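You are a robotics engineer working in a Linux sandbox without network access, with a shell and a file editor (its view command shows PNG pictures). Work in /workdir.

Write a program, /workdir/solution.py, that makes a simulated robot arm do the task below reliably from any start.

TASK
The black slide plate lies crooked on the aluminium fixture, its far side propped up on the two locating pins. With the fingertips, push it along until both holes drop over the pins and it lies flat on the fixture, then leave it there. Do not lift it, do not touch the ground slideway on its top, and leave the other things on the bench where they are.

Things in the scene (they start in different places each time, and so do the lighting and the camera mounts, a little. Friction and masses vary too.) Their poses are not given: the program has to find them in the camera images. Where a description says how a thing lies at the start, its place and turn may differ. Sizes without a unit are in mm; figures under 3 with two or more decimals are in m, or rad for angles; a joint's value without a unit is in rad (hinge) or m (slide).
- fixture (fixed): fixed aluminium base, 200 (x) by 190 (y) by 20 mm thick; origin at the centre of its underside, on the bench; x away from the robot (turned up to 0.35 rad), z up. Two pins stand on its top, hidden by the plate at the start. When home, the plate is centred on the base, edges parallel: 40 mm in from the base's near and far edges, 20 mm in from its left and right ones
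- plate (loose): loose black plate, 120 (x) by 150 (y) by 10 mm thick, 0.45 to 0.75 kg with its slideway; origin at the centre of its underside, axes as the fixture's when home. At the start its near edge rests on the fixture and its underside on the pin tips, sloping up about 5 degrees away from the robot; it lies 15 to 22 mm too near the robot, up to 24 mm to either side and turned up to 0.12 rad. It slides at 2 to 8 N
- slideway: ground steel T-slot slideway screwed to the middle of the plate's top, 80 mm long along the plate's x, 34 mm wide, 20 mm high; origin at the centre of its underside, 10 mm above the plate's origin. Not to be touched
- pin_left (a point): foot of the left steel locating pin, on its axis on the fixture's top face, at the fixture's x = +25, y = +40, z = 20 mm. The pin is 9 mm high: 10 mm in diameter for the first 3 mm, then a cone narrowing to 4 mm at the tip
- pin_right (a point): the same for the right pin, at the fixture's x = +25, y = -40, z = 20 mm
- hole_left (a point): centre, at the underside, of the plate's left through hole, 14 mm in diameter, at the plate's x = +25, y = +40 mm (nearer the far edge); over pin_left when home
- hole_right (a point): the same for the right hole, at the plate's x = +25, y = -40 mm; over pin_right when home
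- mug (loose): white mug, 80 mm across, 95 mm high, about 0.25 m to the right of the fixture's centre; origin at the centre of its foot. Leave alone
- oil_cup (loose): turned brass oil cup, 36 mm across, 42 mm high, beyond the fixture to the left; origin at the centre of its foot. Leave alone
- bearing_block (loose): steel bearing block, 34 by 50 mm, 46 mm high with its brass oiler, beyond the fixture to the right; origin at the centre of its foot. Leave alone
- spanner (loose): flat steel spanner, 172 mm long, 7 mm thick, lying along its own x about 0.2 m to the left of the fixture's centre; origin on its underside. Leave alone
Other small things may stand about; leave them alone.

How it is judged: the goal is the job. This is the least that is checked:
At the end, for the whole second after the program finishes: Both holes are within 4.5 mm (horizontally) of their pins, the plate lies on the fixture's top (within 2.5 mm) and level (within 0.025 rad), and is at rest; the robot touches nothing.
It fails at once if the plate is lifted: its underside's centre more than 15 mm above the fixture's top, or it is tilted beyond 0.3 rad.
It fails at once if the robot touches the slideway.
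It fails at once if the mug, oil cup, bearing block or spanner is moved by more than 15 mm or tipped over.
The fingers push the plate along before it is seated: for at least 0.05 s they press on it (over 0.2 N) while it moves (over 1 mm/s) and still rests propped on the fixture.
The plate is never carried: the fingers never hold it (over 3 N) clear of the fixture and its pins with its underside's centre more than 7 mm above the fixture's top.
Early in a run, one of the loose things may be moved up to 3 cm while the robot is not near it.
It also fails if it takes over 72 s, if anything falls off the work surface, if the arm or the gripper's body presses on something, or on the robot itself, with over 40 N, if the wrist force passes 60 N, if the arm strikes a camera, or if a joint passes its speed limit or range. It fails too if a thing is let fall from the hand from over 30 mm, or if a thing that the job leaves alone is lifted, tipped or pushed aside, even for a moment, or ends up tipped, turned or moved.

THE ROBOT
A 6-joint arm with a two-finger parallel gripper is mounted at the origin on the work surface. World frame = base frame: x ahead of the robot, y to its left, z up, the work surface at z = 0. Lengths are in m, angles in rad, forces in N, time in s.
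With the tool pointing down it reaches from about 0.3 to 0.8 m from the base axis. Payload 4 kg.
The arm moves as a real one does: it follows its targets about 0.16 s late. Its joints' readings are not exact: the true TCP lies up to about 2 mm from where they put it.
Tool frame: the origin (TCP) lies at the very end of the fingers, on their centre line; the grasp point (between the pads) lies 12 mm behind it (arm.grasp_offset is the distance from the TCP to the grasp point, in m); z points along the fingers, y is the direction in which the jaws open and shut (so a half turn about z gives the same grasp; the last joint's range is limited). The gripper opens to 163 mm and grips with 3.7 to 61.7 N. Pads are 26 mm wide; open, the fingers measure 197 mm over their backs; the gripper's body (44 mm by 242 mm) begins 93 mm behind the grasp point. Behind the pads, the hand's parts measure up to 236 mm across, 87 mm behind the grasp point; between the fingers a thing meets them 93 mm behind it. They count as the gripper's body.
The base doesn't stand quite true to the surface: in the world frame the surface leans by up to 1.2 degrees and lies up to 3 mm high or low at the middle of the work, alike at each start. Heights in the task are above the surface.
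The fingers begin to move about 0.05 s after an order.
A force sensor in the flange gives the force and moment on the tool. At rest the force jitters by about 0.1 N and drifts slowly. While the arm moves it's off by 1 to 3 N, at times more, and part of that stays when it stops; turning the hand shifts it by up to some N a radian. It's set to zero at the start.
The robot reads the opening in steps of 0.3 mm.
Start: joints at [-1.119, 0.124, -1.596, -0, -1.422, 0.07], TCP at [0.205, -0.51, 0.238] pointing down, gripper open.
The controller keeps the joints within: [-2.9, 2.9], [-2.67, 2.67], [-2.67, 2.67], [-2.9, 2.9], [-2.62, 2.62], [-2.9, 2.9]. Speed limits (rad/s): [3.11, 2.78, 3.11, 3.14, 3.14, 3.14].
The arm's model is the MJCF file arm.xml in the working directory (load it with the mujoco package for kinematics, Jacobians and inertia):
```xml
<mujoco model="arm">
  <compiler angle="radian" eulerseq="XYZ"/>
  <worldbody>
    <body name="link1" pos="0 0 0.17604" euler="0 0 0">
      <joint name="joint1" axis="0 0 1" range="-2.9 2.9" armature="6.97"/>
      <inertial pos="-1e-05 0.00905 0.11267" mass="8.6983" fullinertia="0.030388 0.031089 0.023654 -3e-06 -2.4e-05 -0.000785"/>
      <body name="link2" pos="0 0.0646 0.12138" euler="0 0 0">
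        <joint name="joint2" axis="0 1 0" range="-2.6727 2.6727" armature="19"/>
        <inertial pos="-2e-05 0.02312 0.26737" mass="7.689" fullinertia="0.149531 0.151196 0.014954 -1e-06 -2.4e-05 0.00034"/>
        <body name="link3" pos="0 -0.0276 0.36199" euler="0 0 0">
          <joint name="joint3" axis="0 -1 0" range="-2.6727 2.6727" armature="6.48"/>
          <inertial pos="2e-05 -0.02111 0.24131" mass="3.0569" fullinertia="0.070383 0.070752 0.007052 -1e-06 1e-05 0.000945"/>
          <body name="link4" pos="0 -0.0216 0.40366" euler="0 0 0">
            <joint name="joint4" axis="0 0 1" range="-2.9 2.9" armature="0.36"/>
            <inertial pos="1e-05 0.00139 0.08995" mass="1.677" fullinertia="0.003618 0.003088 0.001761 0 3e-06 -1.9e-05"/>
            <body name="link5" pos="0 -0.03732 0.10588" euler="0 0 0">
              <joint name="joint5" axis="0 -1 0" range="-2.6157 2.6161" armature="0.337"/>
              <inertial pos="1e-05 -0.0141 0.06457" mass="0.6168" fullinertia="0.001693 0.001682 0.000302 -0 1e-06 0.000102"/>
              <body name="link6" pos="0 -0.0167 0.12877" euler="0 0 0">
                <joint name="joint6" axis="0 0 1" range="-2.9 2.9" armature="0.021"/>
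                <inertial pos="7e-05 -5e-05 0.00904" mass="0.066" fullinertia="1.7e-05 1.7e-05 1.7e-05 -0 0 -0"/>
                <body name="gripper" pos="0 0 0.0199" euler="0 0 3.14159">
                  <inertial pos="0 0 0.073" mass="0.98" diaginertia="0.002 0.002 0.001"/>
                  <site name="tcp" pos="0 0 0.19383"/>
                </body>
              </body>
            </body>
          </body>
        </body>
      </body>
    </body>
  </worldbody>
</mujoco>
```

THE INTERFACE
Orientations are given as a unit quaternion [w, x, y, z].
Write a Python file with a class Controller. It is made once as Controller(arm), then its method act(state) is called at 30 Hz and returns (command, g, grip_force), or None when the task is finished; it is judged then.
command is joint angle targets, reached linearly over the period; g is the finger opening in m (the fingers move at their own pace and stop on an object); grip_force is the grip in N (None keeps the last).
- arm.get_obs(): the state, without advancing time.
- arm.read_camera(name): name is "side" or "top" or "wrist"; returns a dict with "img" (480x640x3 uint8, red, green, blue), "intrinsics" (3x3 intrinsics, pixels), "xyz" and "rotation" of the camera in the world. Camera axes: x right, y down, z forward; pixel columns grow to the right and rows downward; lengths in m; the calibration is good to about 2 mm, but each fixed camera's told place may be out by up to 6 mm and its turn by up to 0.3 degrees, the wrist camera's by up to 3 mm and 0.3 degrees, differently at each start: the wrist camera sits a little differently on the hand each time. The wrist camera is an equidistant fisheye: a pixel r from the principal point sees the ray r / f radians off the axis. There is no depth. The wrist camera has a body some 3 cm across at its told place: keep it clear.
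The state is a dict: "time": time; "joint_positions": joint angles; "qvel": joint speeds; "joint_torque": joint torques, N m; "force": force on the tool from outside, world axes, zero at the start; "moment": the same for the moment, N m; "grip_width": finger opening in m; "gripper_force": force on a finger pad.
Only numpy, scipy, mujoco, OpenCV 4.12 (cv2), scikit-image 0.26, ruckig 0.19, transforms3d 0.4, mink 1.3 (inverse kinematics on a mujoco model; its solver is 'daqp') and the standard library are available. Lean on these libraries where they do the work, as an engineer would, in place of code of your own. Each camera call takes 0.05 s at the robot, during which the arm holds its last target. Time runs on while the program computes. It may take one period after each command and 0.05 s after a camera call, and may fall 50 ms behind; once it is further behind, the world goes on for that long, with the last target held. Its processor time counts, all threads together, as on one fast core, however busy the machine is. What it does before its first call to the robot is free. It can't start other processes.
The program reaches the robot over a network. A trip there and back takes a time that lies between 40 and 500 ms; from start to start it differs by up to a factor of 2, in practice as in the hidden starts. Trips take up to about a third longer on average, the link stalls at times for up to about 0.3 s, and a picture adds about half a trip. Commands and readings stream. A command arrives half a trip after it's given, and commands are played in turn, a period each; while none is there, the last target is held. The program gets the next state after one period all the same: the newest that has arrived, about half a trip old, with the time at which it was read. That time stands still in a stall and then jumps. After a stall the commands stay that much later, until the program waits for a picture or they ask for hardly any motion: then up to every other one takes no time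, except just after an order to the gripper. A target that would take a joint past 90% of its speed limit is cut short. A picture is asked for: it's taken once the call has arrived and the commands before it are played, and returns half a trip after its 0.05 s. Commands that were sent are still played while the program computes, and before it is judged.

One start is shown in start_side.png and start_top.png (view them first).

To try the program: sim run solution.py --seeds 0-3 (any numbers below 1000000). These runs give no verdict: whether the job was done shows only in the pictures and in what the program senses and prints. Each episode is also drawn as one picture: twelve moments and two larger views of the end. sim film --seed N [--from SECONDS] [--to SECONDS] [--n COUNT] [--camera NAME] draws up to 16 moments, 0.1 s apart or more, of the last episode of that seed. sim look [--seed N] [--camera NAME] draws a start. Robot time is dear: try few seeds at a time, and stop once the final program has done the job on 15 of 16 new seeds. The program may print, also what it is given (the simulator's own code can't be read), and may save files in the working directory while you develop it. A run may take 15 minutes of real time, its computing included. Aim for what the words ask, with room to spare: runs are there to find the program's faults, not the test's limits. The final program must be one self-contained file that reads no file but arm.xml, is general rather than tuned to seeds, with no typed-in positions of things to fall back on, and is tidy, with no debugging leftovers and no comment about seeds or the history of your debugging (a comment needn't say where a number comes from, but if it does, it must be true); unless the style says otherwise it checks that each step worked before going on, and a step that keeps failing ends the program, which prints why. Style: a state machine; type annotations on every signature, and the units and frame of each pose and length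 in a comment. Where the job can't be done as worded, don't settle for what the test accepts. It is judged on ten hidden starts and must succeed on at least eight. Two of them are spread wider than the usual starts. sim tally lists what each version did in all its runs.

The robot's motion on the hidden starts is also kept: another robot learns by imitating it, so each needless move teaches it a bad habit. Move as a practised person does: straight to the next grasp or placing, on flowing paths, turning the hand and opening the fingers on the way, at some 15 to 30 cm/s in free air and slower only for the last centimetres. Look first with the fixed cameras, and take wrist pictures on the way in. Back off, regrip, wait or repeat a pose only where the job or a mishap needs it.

View /workdir/start_side.png

View /workdir/start_top.png

```bash
cd /workdir; ls -la; cat arm.xml; sim --help; sim run --help; sim look --help; sim film --help; nproc
```

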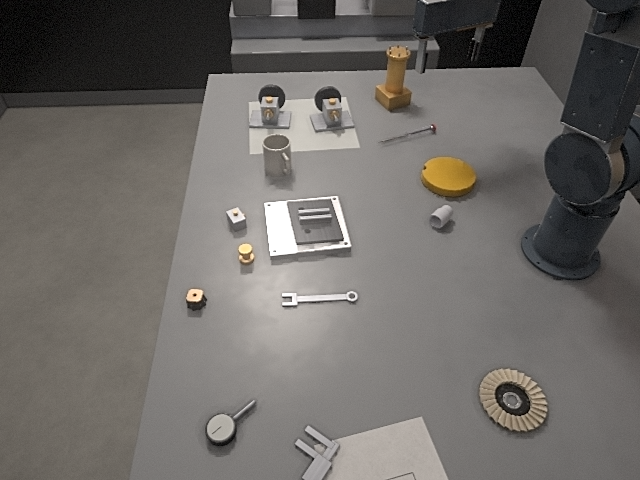

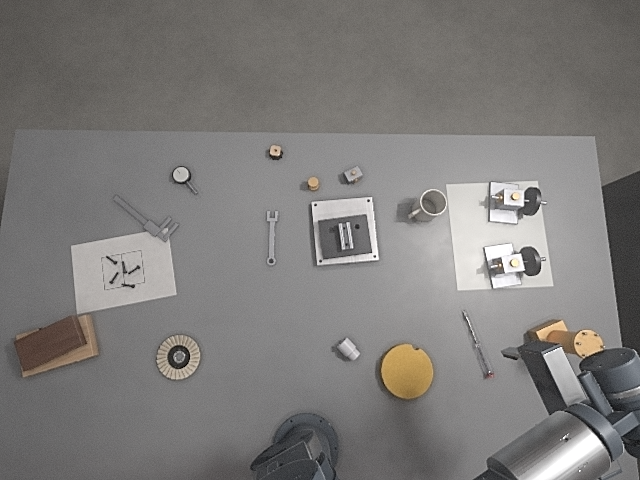

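```text
total 832
drwxr-xr-x  3 agent agent   4096 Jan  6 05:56 .
drwxr-xr-x 23 root  root    4096 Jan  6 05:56 ..
-rw-r--r--  1 agent agent   2092 Jan  1  1970 arm.xml
drwxr-xr-x  2 agent agent   4096 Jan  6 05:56 pics
-rw-r--r--  1 agent agent 401576 Jan  1  1970 start_side.png
-rw-r--r--  1 agent agent 426570 Jan  1  1970 start_top.png
<mujoco model="arm">
  <compiler angle="radian" eulerseq="XYZ"/>
  <worldbody>
    <body name="link1" pos="0 0 0.17604" euler="0 0 0">
      <joint name="joint1" axis="0 0 1" range="-2.9 2.9" armature="6.97"/>
      <inertial pos="-1e-05 0.00905 0.11267" mass="8.6983" fullinertia="0.030388 0.031089 0.023654 -3e-06 -2.4e-05 -0.000785"/>
      <body name="link2" pos="0 0.0646 0.12138" euler="0 0 0">
        <joint name="joint2" axis="0 1 0" range="-2.6727 2.6727" armature="19"/>
        <inertial pos="-2e-05 0.02312 0.26737" mass="7.689" fullinertia="0.149531 0.151196 0.014954 -1e-06 -2.4e-05 0.00034"/>
        <body name="link3" pos="0 -0.0276 0.36199" euler="0 0 0">
          <joint name="joint3" axis="0 -1 0" range="-2.6727 2.6727" armature="6.48"/>
          <inertial pos="2e-05 -0.02111 0.24131" mass="3.0569" fullinertia="0.070383 0.070752 0.007052 -1e-06 1e-05 0.000945"/>
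          <body name="link4" pos="0 -0.0216 0.40366" euler="0 0 0">
            <joint name="joint4" axis="0 0 1" range="-2.9 2.9" armature="0.36"/>
            <inertial pos="1e-05 0.00139 0.08995" mass="1.677" fullinertia="0.003618 0.003088 0.001761 0 3e-06 -1.9e-05"/>
            <body name="link5" pos="0 -0.03732 0.10588" euler="0 0 0">
              <joint name="joint5" axis="0 -1 0" range="-2.6157 2.6161" armature="0.337"/>
              <inertial pos="1e-05 -0.0141 0.06457" mass="0.6168" fullinertia="0.001693 0.001682 0.000302 -0 1e-06 0.000102"/>
              <body name="link6" pos="0 -0.0167 0.12877" euler="0 0 0">
                <joint name="joint6" axis="0 0 1" range="-2.9 2.9" armature="0.021"/>
                <inertial pos="7e-05 -5e-05 0.00904" mass="0.066" fullinertia="1.7e-05 1.7e-05 1.7e-05 -0 0 -0"/>
                <body name="gripper" pos="0 0 0.0199" euler="0 0 3.14159">
                  <inertial pos="0 0 0.073" mass="0.98" diaginertia="0.002 0.002 0.001"/>
                  <site name="tcp" pos="0 0 0.19383"/>
                </body>
              </body>
            </body>
          </body>
        </body>
      </body>
    </body>
  </worldbody>
</mujoco>usage: sim [-h] {run,look,film,tally} ...

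positional arguments:
  {run,look,film,tally}

options:
  -h, --help            show this help message and exit
usage: sim run [-h] [--seeds SEEDS] [--film] program

positional arguments:
  program

options:
  -h, --help     show this help message and exit
  --seeds SEEDS
  --film
usage: sim look [-h] [--seed SEED] [--camera CAMERA]

options:
  -h, --help       show this help message and exit
  --seed SEED
  --camera CAMERA
usage: sim film [-h] [--seed SEED] [--from START] [--to STOP] [--n N]
                [--camera CAMERA]

options:
  -h, --help       show this help message and exit
  --seed SEED
  --from START
  --to STOP
  --n N
  --camera CAMERA
4
```

```bash
cd /workdir; sim look --seed 1 --camera wrist; sim look --seed 1 --camera top; sim look --seed 2; ls pics; python -c "
import cv2
a=cv2.imread('start_top.png')[180:290,290:400];b=cv2.imread('start_side.png')[175:285,250:360]
cv2.imwrite('pics/z.png',cv2.resize(cv2.hconcat([a,b]),None,fx=6,fy=6,interpolation=cv2.INTER_CUBIC))"
```

View /workdir/pics/z.png

```text
picture: /workdir/pics/look_1.png
picture: /workdir/pics/look_2.png
picture: /workdir/pics/look_3.png
look_1.png
look_2.png
look_3.png
```

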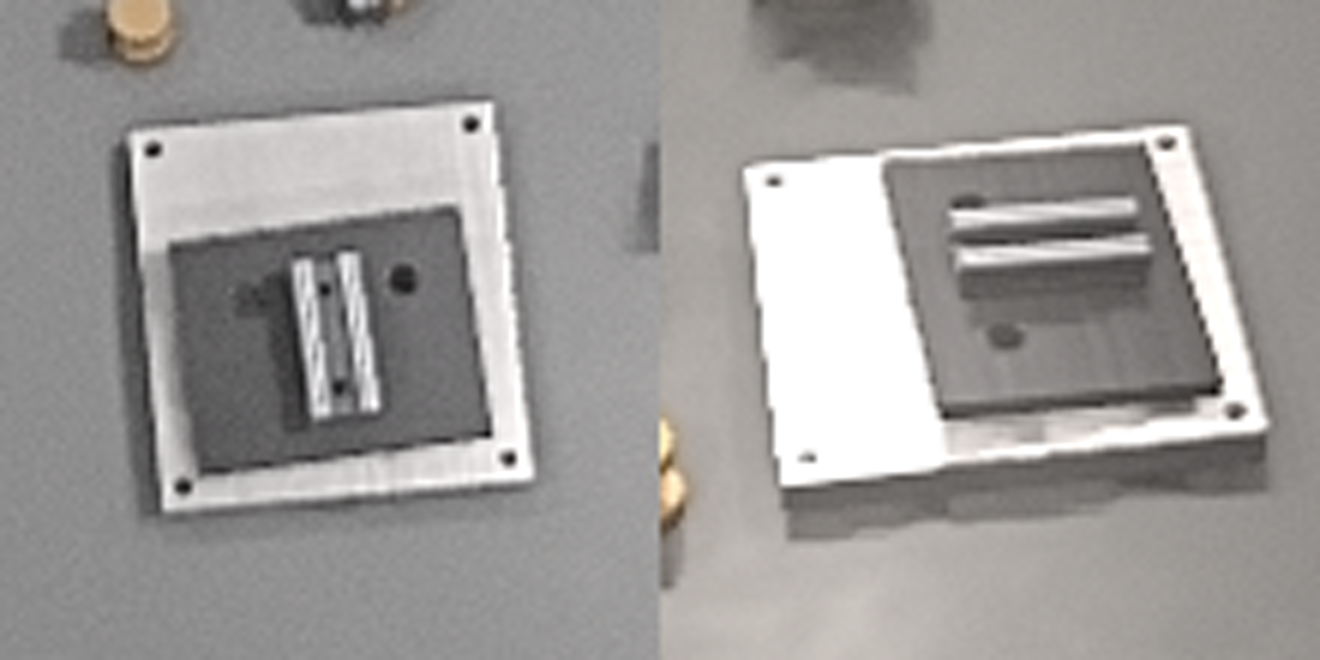

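View /workdir/pics/look_1.png

View /workdir/pics/look_3.png

View /workdir/pics/look_2.png

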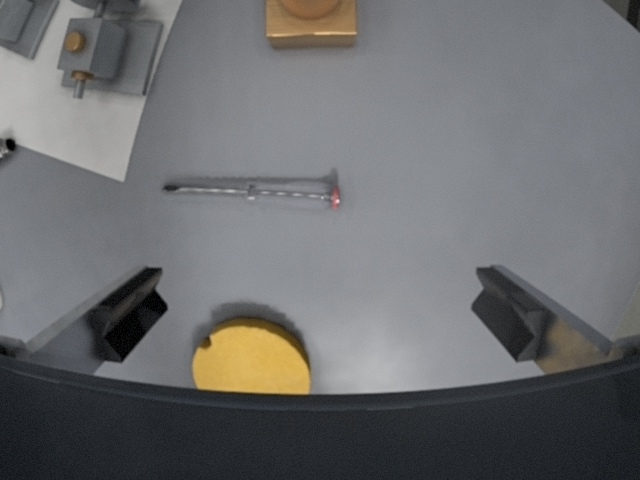

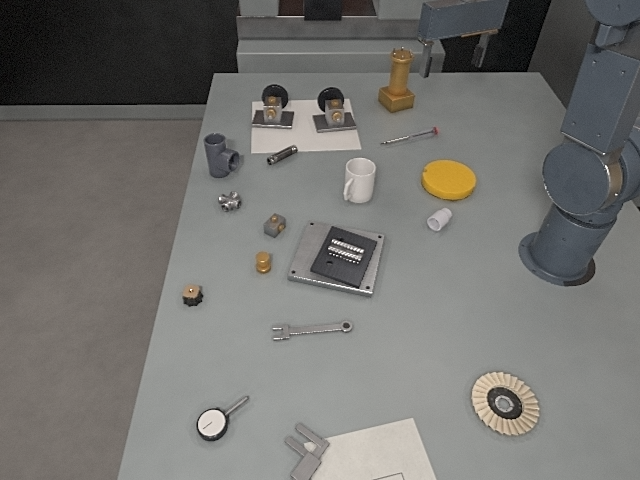

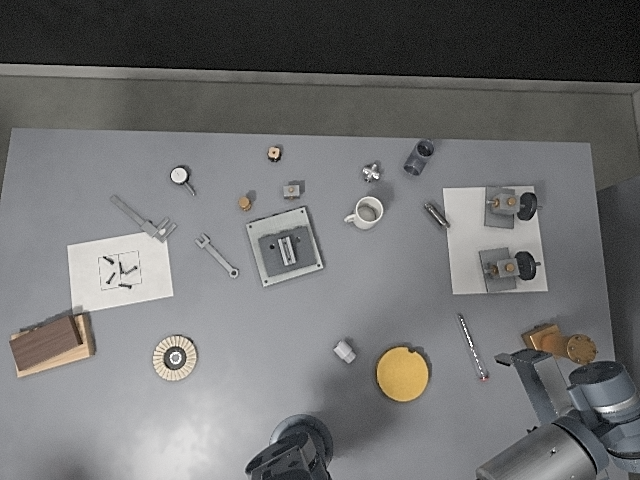

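```bash
cd /workdir; mkdir -p data; cat > probe.py <<'E'
import numpy as np, pickle, time, os, mujoco
class Controller:
    def __init__(s, arm):
        s.arm=arm
    def act(s, st):
        np.set_printoptions(precision=4,suppress=True)
        out={'st':st}
        for n in ('top','side','wrist'):
            out[n]=s.arm.read_camera(n)
            print(n,s.arm.get_obs()['time'],out[n]['xyz'],out[n]['intrinsics'].ravel(),out[n]['rotation'].ravel())
        print(st, s.arm.grasp_offset)
        m=mujoco.MjModel.from_xml_path('arm.xml');d=mujoco.MjData(m);d.qpos[:]=st['joint_positions'];mujoco.mj_kinematics(m,d)
        R=d.site_xmat[0].reshape(3,3);p=d.site_xpos[0]
        print(p,R,R.T@(out['wrist']['xyz']-p),R.T@out['wrist']['rotation'])
        pickle.dump(out,open('data/start_%d.pkl'%len([f for f in os.listdir('data') if f.startswith('start')]),'wb'))
        return None
E
sim run probe.py --seeds 0-2; ls data
```

```text
seed 0: stopped at 0.37 s: the program stopped with an error, or used up its computing time (0.37 s)
  peaks (forces smoothed over 0.04 s; joint_speed as a share of its limit): {'wrist_N': 0.02, 'joint_speed': 0.0}
  printed:
    Traceback (most recent call last):
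      File "/workdir/probe.py", line 14, in act
        print(p,R,R.T@(out['wrist']['xyz']-p),R.T@out['wrist']['rotation'])
                                              ~~~^~~~~~~~~~~~~~~~~~~~~~~~~
    ValueError: matmul: Input operand 1 has a mismatch in its core dimension 0, with gufunc signature (n?,k),(k,m?)->(n?,m?) (size 4 is different from 3)
    top 0.1 [ 0.4185 -0.0331  1.1956] [382.6199   0.     318.681    0.     382.6199 238.7744   0.       0.
       1.    ] [-0.055   0.7088 -0.7013  0.0521]
    side 0.225 [0.6438 0.769  0.8909] [485.8202   0.     319.7801   0.     485.8202 235.6784   0.       0.
       1.    ] [-0.0148  0.0187  0.9283 -0.3711]
    wrist 0.35 [ 0.2302 -0.5729  0.4109] [371.6483   0.     320.3075   0.     371.6483 237.1234   0.       0.
       1.    ] [-0.0224 -0.1885  0.9748  0.1171]
    {'time': 0.0, 'joint_positions': array([-1.1187,  0.1243, -1.597 ,  0.0001, -1.4218,  0.0703]), 'qvel': array([ 0.0002, -0.0005, -0.0009, -0.0003, -0.0012, -0.0005]), 'joint_torque': array([  0.2884, -28.3519,  23.5538,  -0.8071,   0.0289,   0.0034]), 'force': array([0., 0., 0.]), 'moment': array([-0.0001, -0.0012,  0.0007]), 'gripper_force': 0.0, 'grip_width': 0.163398} 0.0115
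seed 1: stopped at 0.37 s: the program stopped with an error, or used up its computing time (0.37 s)
  peaks (forces smoothed over 0.04 s; joint_speed as a share of its limit): {'wrist_N': 0.02, 'joint_speed': 0.0}
  printed:
    Traceback (most recent call last):
      File "/workdir/probe.py", line 14, in act
        print(p,R,R.T@(out['wrist']['xyz']-p),R.T@out['wrist']['rotation'])
                                              ~~~^~~~~~~~~~~~~~~~~~~~~~~~~
    ValueError: matmul: Input operand 1 has a mismatch in its core dimension 0, with gufunc signature (n?,k),(k,m?)->(n?,m?) (size 4 is different from 3)
    top 0.1 [ 0.4176 -0.0123  1.1776] [382.6199   0.     318.681    0.     382.6199 238.7744   0.       0.
       1.    ] [-0.0477  0.7106 -0.6991  0.063 ]
    side 0.2167 [0.6602 0.7664 0.8864] [485.8202   0.     319.7801   0.     485.8202 235.6784   0.       0.
       1.    ] [-0.0229  0.0375  0.9262 -0.3746]
    wrist 0.3417 [ 0.2302 -0.5729  0.4109] [371.6483   0.     320.3075   0.     371.6483 237.1234   0.       0.
       1.    ] [-0.0224 -0.1885  0.9748  0.1171]
    {'time': 0.0, 'joint_positions': array([-1.1187,  0.1243, -1.597 ,  0.    , -1.4218,  0.0703]), 'qvel': array([-0.0005, -0.    , -0.0008,  0.0001,  0.0008,  0.0004]), 'joint_torque': array([  0.2903, -28.3631,  23.5581,  -0.8059,   0.0383,   0.008 ]), 'force': array([0., 0., 0.]), 'moment': array([0.0135, 0.009 , 0.0051]), 'gripper_force': 0.0, 'grip_width': 0.163398} 0.0115
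seed 2: stopped at 0.42 s: the program stopped with an error, or used up its computing time (0.42 s)
  peaks (forces smoothed over 0.04 s; joint_speed as a share of its limit): {'wrist_N': 0.02, 'joint_speed': 0.0}
  printed:
    Traceback (most recent call last):
      File "/workdir/probe.py", line 14, in act
        print(p,R,R.T@(out['wrist']['xyz']-p),R.T@out['wrist']['rotation'])
                                              ~~~^~~~~~~~~~~~~~~~~~~~~~~~~
    ValueError: matmul: Input operand 1 has a mismatch in its core dimension 0, with gufunc signature (n?,k),(k,m?)->(n?,m?) (size 4 is different from 3)
    top 0.1083 [ 0.4155 -0.041   1.1788] [382.6199   0.     318.681    0.     382.6199 238.7744   0.       0.
       1.    ] [ 0.0655 -0.7047  0.7053 -0.0412]
    side 0.2583 [0.6454 0.7773 0.8948] [485.8202   0.     319.7801   0.     485.8202 235.6784   0.       0.
       1.    ] [-0.0194  0.012   0.9276 -0.3729]
    wrist 0.4 [ 0.2302 -0.5729  0.4109] [371.6483   0.     320.3075   0.     371.6483 237.1234   0.       0.
       1.    ] [-0.0224 -0.1885  0.9748  0.1171]
    {'time': 0.0, 'joint_positions': array([-1.1187,  0.1243, -1.597 ,  0.    , -1.4218,  0.0703]), 'qvel': array([-0.0006, -0.0007,  0.0008,  0.0005,  0.0003, -0.0013]), 'joint_torque': array([  0.2884, -28.3707,  23.5535,  -0.8073,   0.0297,  -0.0062]), 'force': array([0., 0., 0.]), 'moment': array([-0.0002,  0.002 ,  0.0015]), 'gripper_force': 0.0, 'grip_width': 0.163398} 0.0115
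3 run
```

```bash
cd /workdir; cat > probe.py <<'E'
import numpy as np, pickle, time, os, mujoco
from scipy.spatial.transform import Rotation as Ro
m=mujoco.MjModel.from_xml_path('arm.xml');d=mujoco.MjData(m)
def fk(q):
    d.qpos[:]=q;mujoco.mj_kinematics(m,d);mujoco.mj_comPos(m,d);return d.site_xpos[0].copy(),d.site_xmat[0].reshape(3,3).copy()
def ik(p,R,q):
    q=q.copy()
    for i in range(100):
        a,B=fk(q);J=np.zeros((6,6));mujoco.mj_jacSite(m,d,J[:3],J[3:],0)
        q+=0.5*np.linalg.solve(J,np.r_[p-a,Ro.from_matrix(R@B.T).as_rotvec()])
    return q
class Controller:
    def __init__(s, arm):
        s.arm=arm;s.g=s.run()
    def act(s, st):
        s.st=st
        return next(s.g,None)
    def run(s):
        np.set_printoptions(precision=4,suppress=True)
        out={}
        for n in ('top','side','wrist'):
            out[n]=s.arm.read_camera(n)
        q=s.st['joint_positions'].copy();out['q']=q
        p,R=fk(q);Rc=Ro.from_quat(out['wrist']['rotation'],scalar_first=True).as_matrix()
        print(p,R,R.T@(out['wrist']['xyz']-p),R.T@Rc)
        Rd=np.diag([-1,1,-1.]) if R[0,0]<0 else np.diag([1,-1,-1.])
        out['w']=[];log=[]
        for P,g,T in (((.48,-.02,.22),.163,2.5),((.50,0,.14),.163,1),((.48,0,.085),.163,.8),((.45,0,.085),.11,.8),((.45,0,.12),.0,1.5)):
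            q1=ik(np.array(P),Rd,q);n=int(T*30)
            for i in range(n+12):
                u=min(1,(i+1)/n);u=u**3*(10-15*u+6*u*u)
                c=q+(q1-q)*u
                log.append((c,g,s.st))
                yield c,g,None
            q=q1
            w=s.arm.read_camera('wrist');w['st']=s.arm.get_obs();out['w'].append(w)
        out['log']=log
        pickle.dump(out,open('data/p_%d.pkl'%len([f for f in os.listdir('data') if f.startswith('p_')]),'wb'))
E
sim run probe.py --seeds 0-2; python -c "
import pickle,cv2,numpy as np
r=[]
for i in range(3):
    o=pickle.load(open(f'data/p_{i}.pkl','rb')); r.append(np.hstack([o['w'][k]['img'] for k in (0,1,3)]))
cv2.imwrite('pics/z.png',np.vstack(r)[...,::-1])"
```

View /workdir/pics/z.png

```text
seed 0: ran (10.98 s)
  peaks (forces smoothed over 0.04 s; joint_speed as a share of its limit): {'wrist_N': 0.62, 'joint_speed': 0.28}
  printed:
    [ 0.2047 -0.5099  0.2377] [[ 0.3726 -0.928  -0.0006]
     [-0.928  -0.3726  0.0014]
     [-0.0016  0.0001 -1.    ]] [ 0.0677 -0.0002 -0.1733] [[ 0.0002 -0.9719 -0.2353]
     [ 1.      0.0003 -0.0006]
     [ 0.0006 -0.2353  0.9719]]
seed 1: ran (10.92 s)
  peaks (forces smoothed over 0.04 s; joint_speed as a share of its limit): {'wrist_N': 0.65, 'joint_speed': 0.28}
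  printed:
    [ 0.2047 -0.5099  0.2377] [[ 0.3726 -0.928  -0.0007]
     [-0.928  -0.3726  0.0015]
     [-0.0016  0.0001 -1.    ]] [ 0.0677 -0.0002 -0.1733] [[ 0.0002 -0.9719 -0.2353]
     [ 1.      0.0003 -0.0006]
     [ 0.0006 -0.2353  0.9719]]
seed 2: ran (11.07 s)
  peaks (forces smoothed over 0.04 s; joint_speed as a share of its limit): {'wrist_N': 0.64, 'joint_speed': 0.28}
  printed:
    [ 0.2047 -0.5099  0.2377] [[ 0.3726 -0.928  -0.0007]
     [-0.928  -0.3726  0.0015]
     [-0.0016  0.0001 -1.    ]] [ 0.0677 -0.0002 -0.1733] [[ 0.0002 -0.9719 -0.2353]
     [ 1.      0.0003 -0.0006]
     [ 0.0006 -0.2353  0.9719]]
seed 0 drawn, picture: /workdir/pics/film_6_0.png
seed 1 drawn, picture: /workdir/pics/film_6_1.png
seed 2 drawn, picture: /workdir/pics/film_6_2.png
3 run
```

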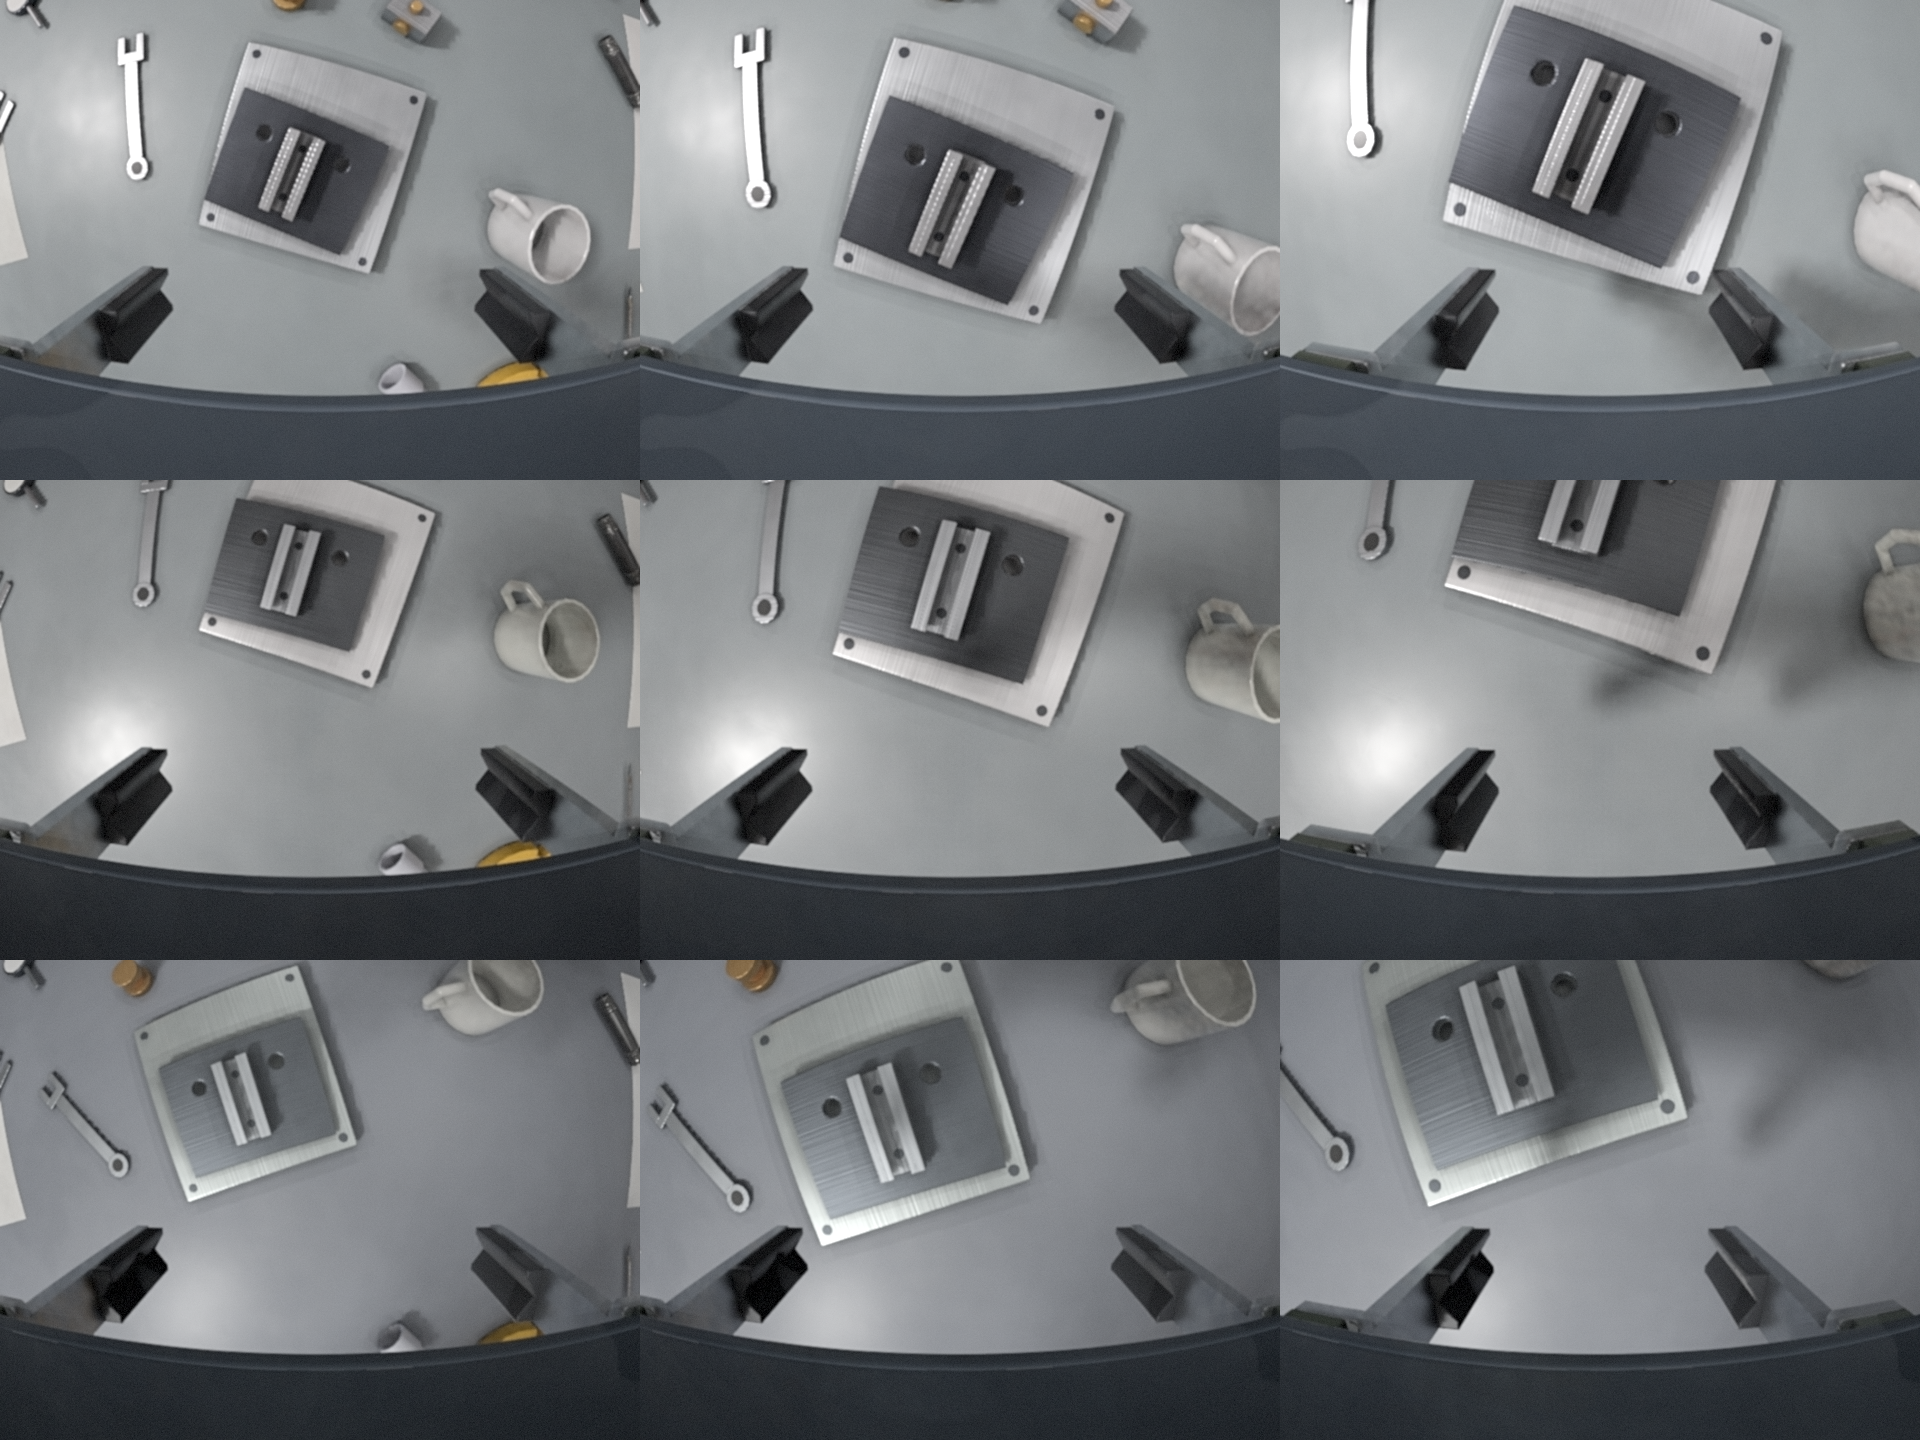

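```bash
cd /workdir; python -c "
import pickle,cv2,numpy as np
r=[]
for i in range(3):
    o=pickle.load(open(f'data/p_{i}.pkl','rb')); 
    r.append(np.hstack([o['w'][0]['img'][250:380,80:200],o['w'][0]['img'][250:380,450:570],o['w'][4]['img'][250:380,250:390]]))
im=np.vstack(r)[...,::-1]
im=(255*(im/255.)**.6).astype(np.uint8)
cv2.imwrite('pics/z.png',cv2.resize(im,None,fx=4,fy=4,interpolation=cv2.INTER_CUBIC))
for c,g,s in o['log'][::8]: print(round(s['time'],2),g,s['grip_width'],s['force'].round(2),(c-s['joint_positions']).round(4))
"; sim film --seed 0 --from 5 --to 11 --n 4 --camera side
```

View /workdir/pics/z.png

View /workdir/pics/film_6_0.png

```text
0.0 0.163 0.163398 [0. 0. 0.] [ 0. -0. -0. -0.  0. -0.]
0.61 0.163 0.163059 [-0.    0.07 -0.47] [ 0.0166 -0.0026 -0.0032  0.      0.0006 -0.0004]
0.88 0.163 0.163059 [-0.9  -0.16 -0.09] [ 0.0728 -0.0134 -0.0154 -0.      0.0033 -0.0025]
1.14 0.163 0.163059 [-1.7  -0.02 -1.26] [ 0.139  -0.0225 -0.0271 -0.      0.0059 -0.004 ]
1.41 0.163 0.163059 [ 1.59  0.71 -0.37] [ 0.1928 -0.0311 -0.0375 -0.      0.0078 -0.0055]
1.68 0.163 0.163059 [-0.66  2.02  0.29] [ 0.2145 -0.0344 -0.0417 -0.      0.0085 -0.0061]
1.94 0.163 0.163059 [ 4.18  4.12 -0.69] [ 1.979e-01 -3.160e-02 -3.850e-02 -1.000e-04  8.000e-03 -5.700e-03]
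2.21 0.163 0.163059 [ 3.2   5.17 -0.75] [ 1.478e-01 -2.340e-02 -2.880e-02 -1.000e-04  6.300e-03 -4.300e-03]
2.48 0.163 0.163059 [ 1.83  3.77 -0.55] [ 0.0796 -0.0125 -0.0156 -0.      0.004  -0.0025]
2.74 0.163 0.163059 [1.09 3.52 0.73] [ 0.0203 -0.0031 -0.0042 -0.      0.0015 -0.0008]
3.01 0.163 0.163059 [0.98 3.92 0.07] [ 0.0017 -0.0004 -0.0004 -0.0001  0.0003 -0.0001]
3.41 0.163 0.163059 [1.43 3.73 0.37] [ 0.0005  0.0002 -0.0002 -0.0001  0.0005  0.0001]
3.67 0.163 0.163059 [0.97 3.65 0.01] [ 0.0076  0.0243 -0.0093 -0.0001  0.0313  0.0081]
3.94 0.163 0.163059 [ 0.53  3.43 -1.25] [ 0.0161  0.0509 -0.02   -0.0001  0.0674  0.0164]
4.21 0.163 0.163059 [ 1.97  3.52 -0.46] [ 0.0098  0.0282 -0.0116 -0.0001  0.0425  0.0103]
4.47 0.163 0.163059 [ 1.37  3.67 -0.05] [ 0.0008  0.0019 -0.0009 -0.0001  0.0047  0.0012]
4.74 0.163 0.163059 [1.58 3.66 0.09] [ 0.0002  0.001  -0.0005 -0.      0.0002  0.    ]
5.14 0.163 0.163059 [1.64 3.74 0.77] [ 0.0009  0.0024 -0.0219 -0.      0.0238  0.0007]
5.41 0.163 0.163059 [ 1.06  3.32 -0.24] [ 0.0016  0.0059 -0.0563 -0.      0.0606  0.0017]
5.67 0.163 0.163059 [ 1.73  4.49 -0.33] [ 0.0006  0.0016 -0.0187 -0.      0.0231  0.0006]
5.94 0.163 0.163059 [1.07 4.19 0.27] [ 0.     -0.     -0.0012 -0.      0.0013  0.    ]
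6.34 0.11 0.163059 [0.6  4.39 0.05] [ 0.0002 -0.003  -0.0032 -0.      0.0001  0.0002]
6.61 0.11 0.118989 [ 1.81  4.14 -0.45] [ 0.0024 -0.0384 -0.0358 -0.      0.0006  0.0022]
6.88 0.11 0.110175 [2.06 4.11 0.07] [ 0.0021 -0.0325 -0.0328 -0.0001  0.0008  0.0021]
7.14 0.11 0.109836 [1.23 3.99 0.2 ] [ 0.0001 -0.0016 -0.0027 -0.      0.0002  0.0003]
7.41 0.11 0.109836 [1.38 3.64 0.18] [ 0.     -0.0005 -0.0009 -0.     -0.      0.    ]
7.8 0.0 0.091869 [1.3  3.89 0.5 ] [ 0.     -0.0024  0.0013 -0.     -0.0033  0.    ]
8.07 0.0 0.039663 [1.26 4.64 0.02] [ 0.     -0.0088  0.0076 -0.     -0.0168 -0.    ]
8.33 0.0 0.0010170000000000001 [ 1.39  3.71 -0.16] [ 0.     -0.0133  0.0115 -0.     -0.0231 -0.    ]
8.6 0.0 0.000339 [ 0.96  4.86 -0.57] [ 0.     -0.0119  0.0087 -0.     -0.0207 -0.    ]
8.87 0.0 0.000339 [0.89 3.77 0.31] [ 0.     -0.0056  0.004  -0.     -0.0101  0.    ]
9.13 0.0 0.000339 [ 1.34  3.83 -0.18] [ 0.     -0.0007  0.0005 -0.0001 -0.0013  0.    ]
9.4 0.0 0.000339 [ 1.57  3.85 -0.29] [ 0.     -0.0003  0.0001 -0.0001 -0.0001 -0.    ]
picture: /workdir/pics/part_0_0.png
```

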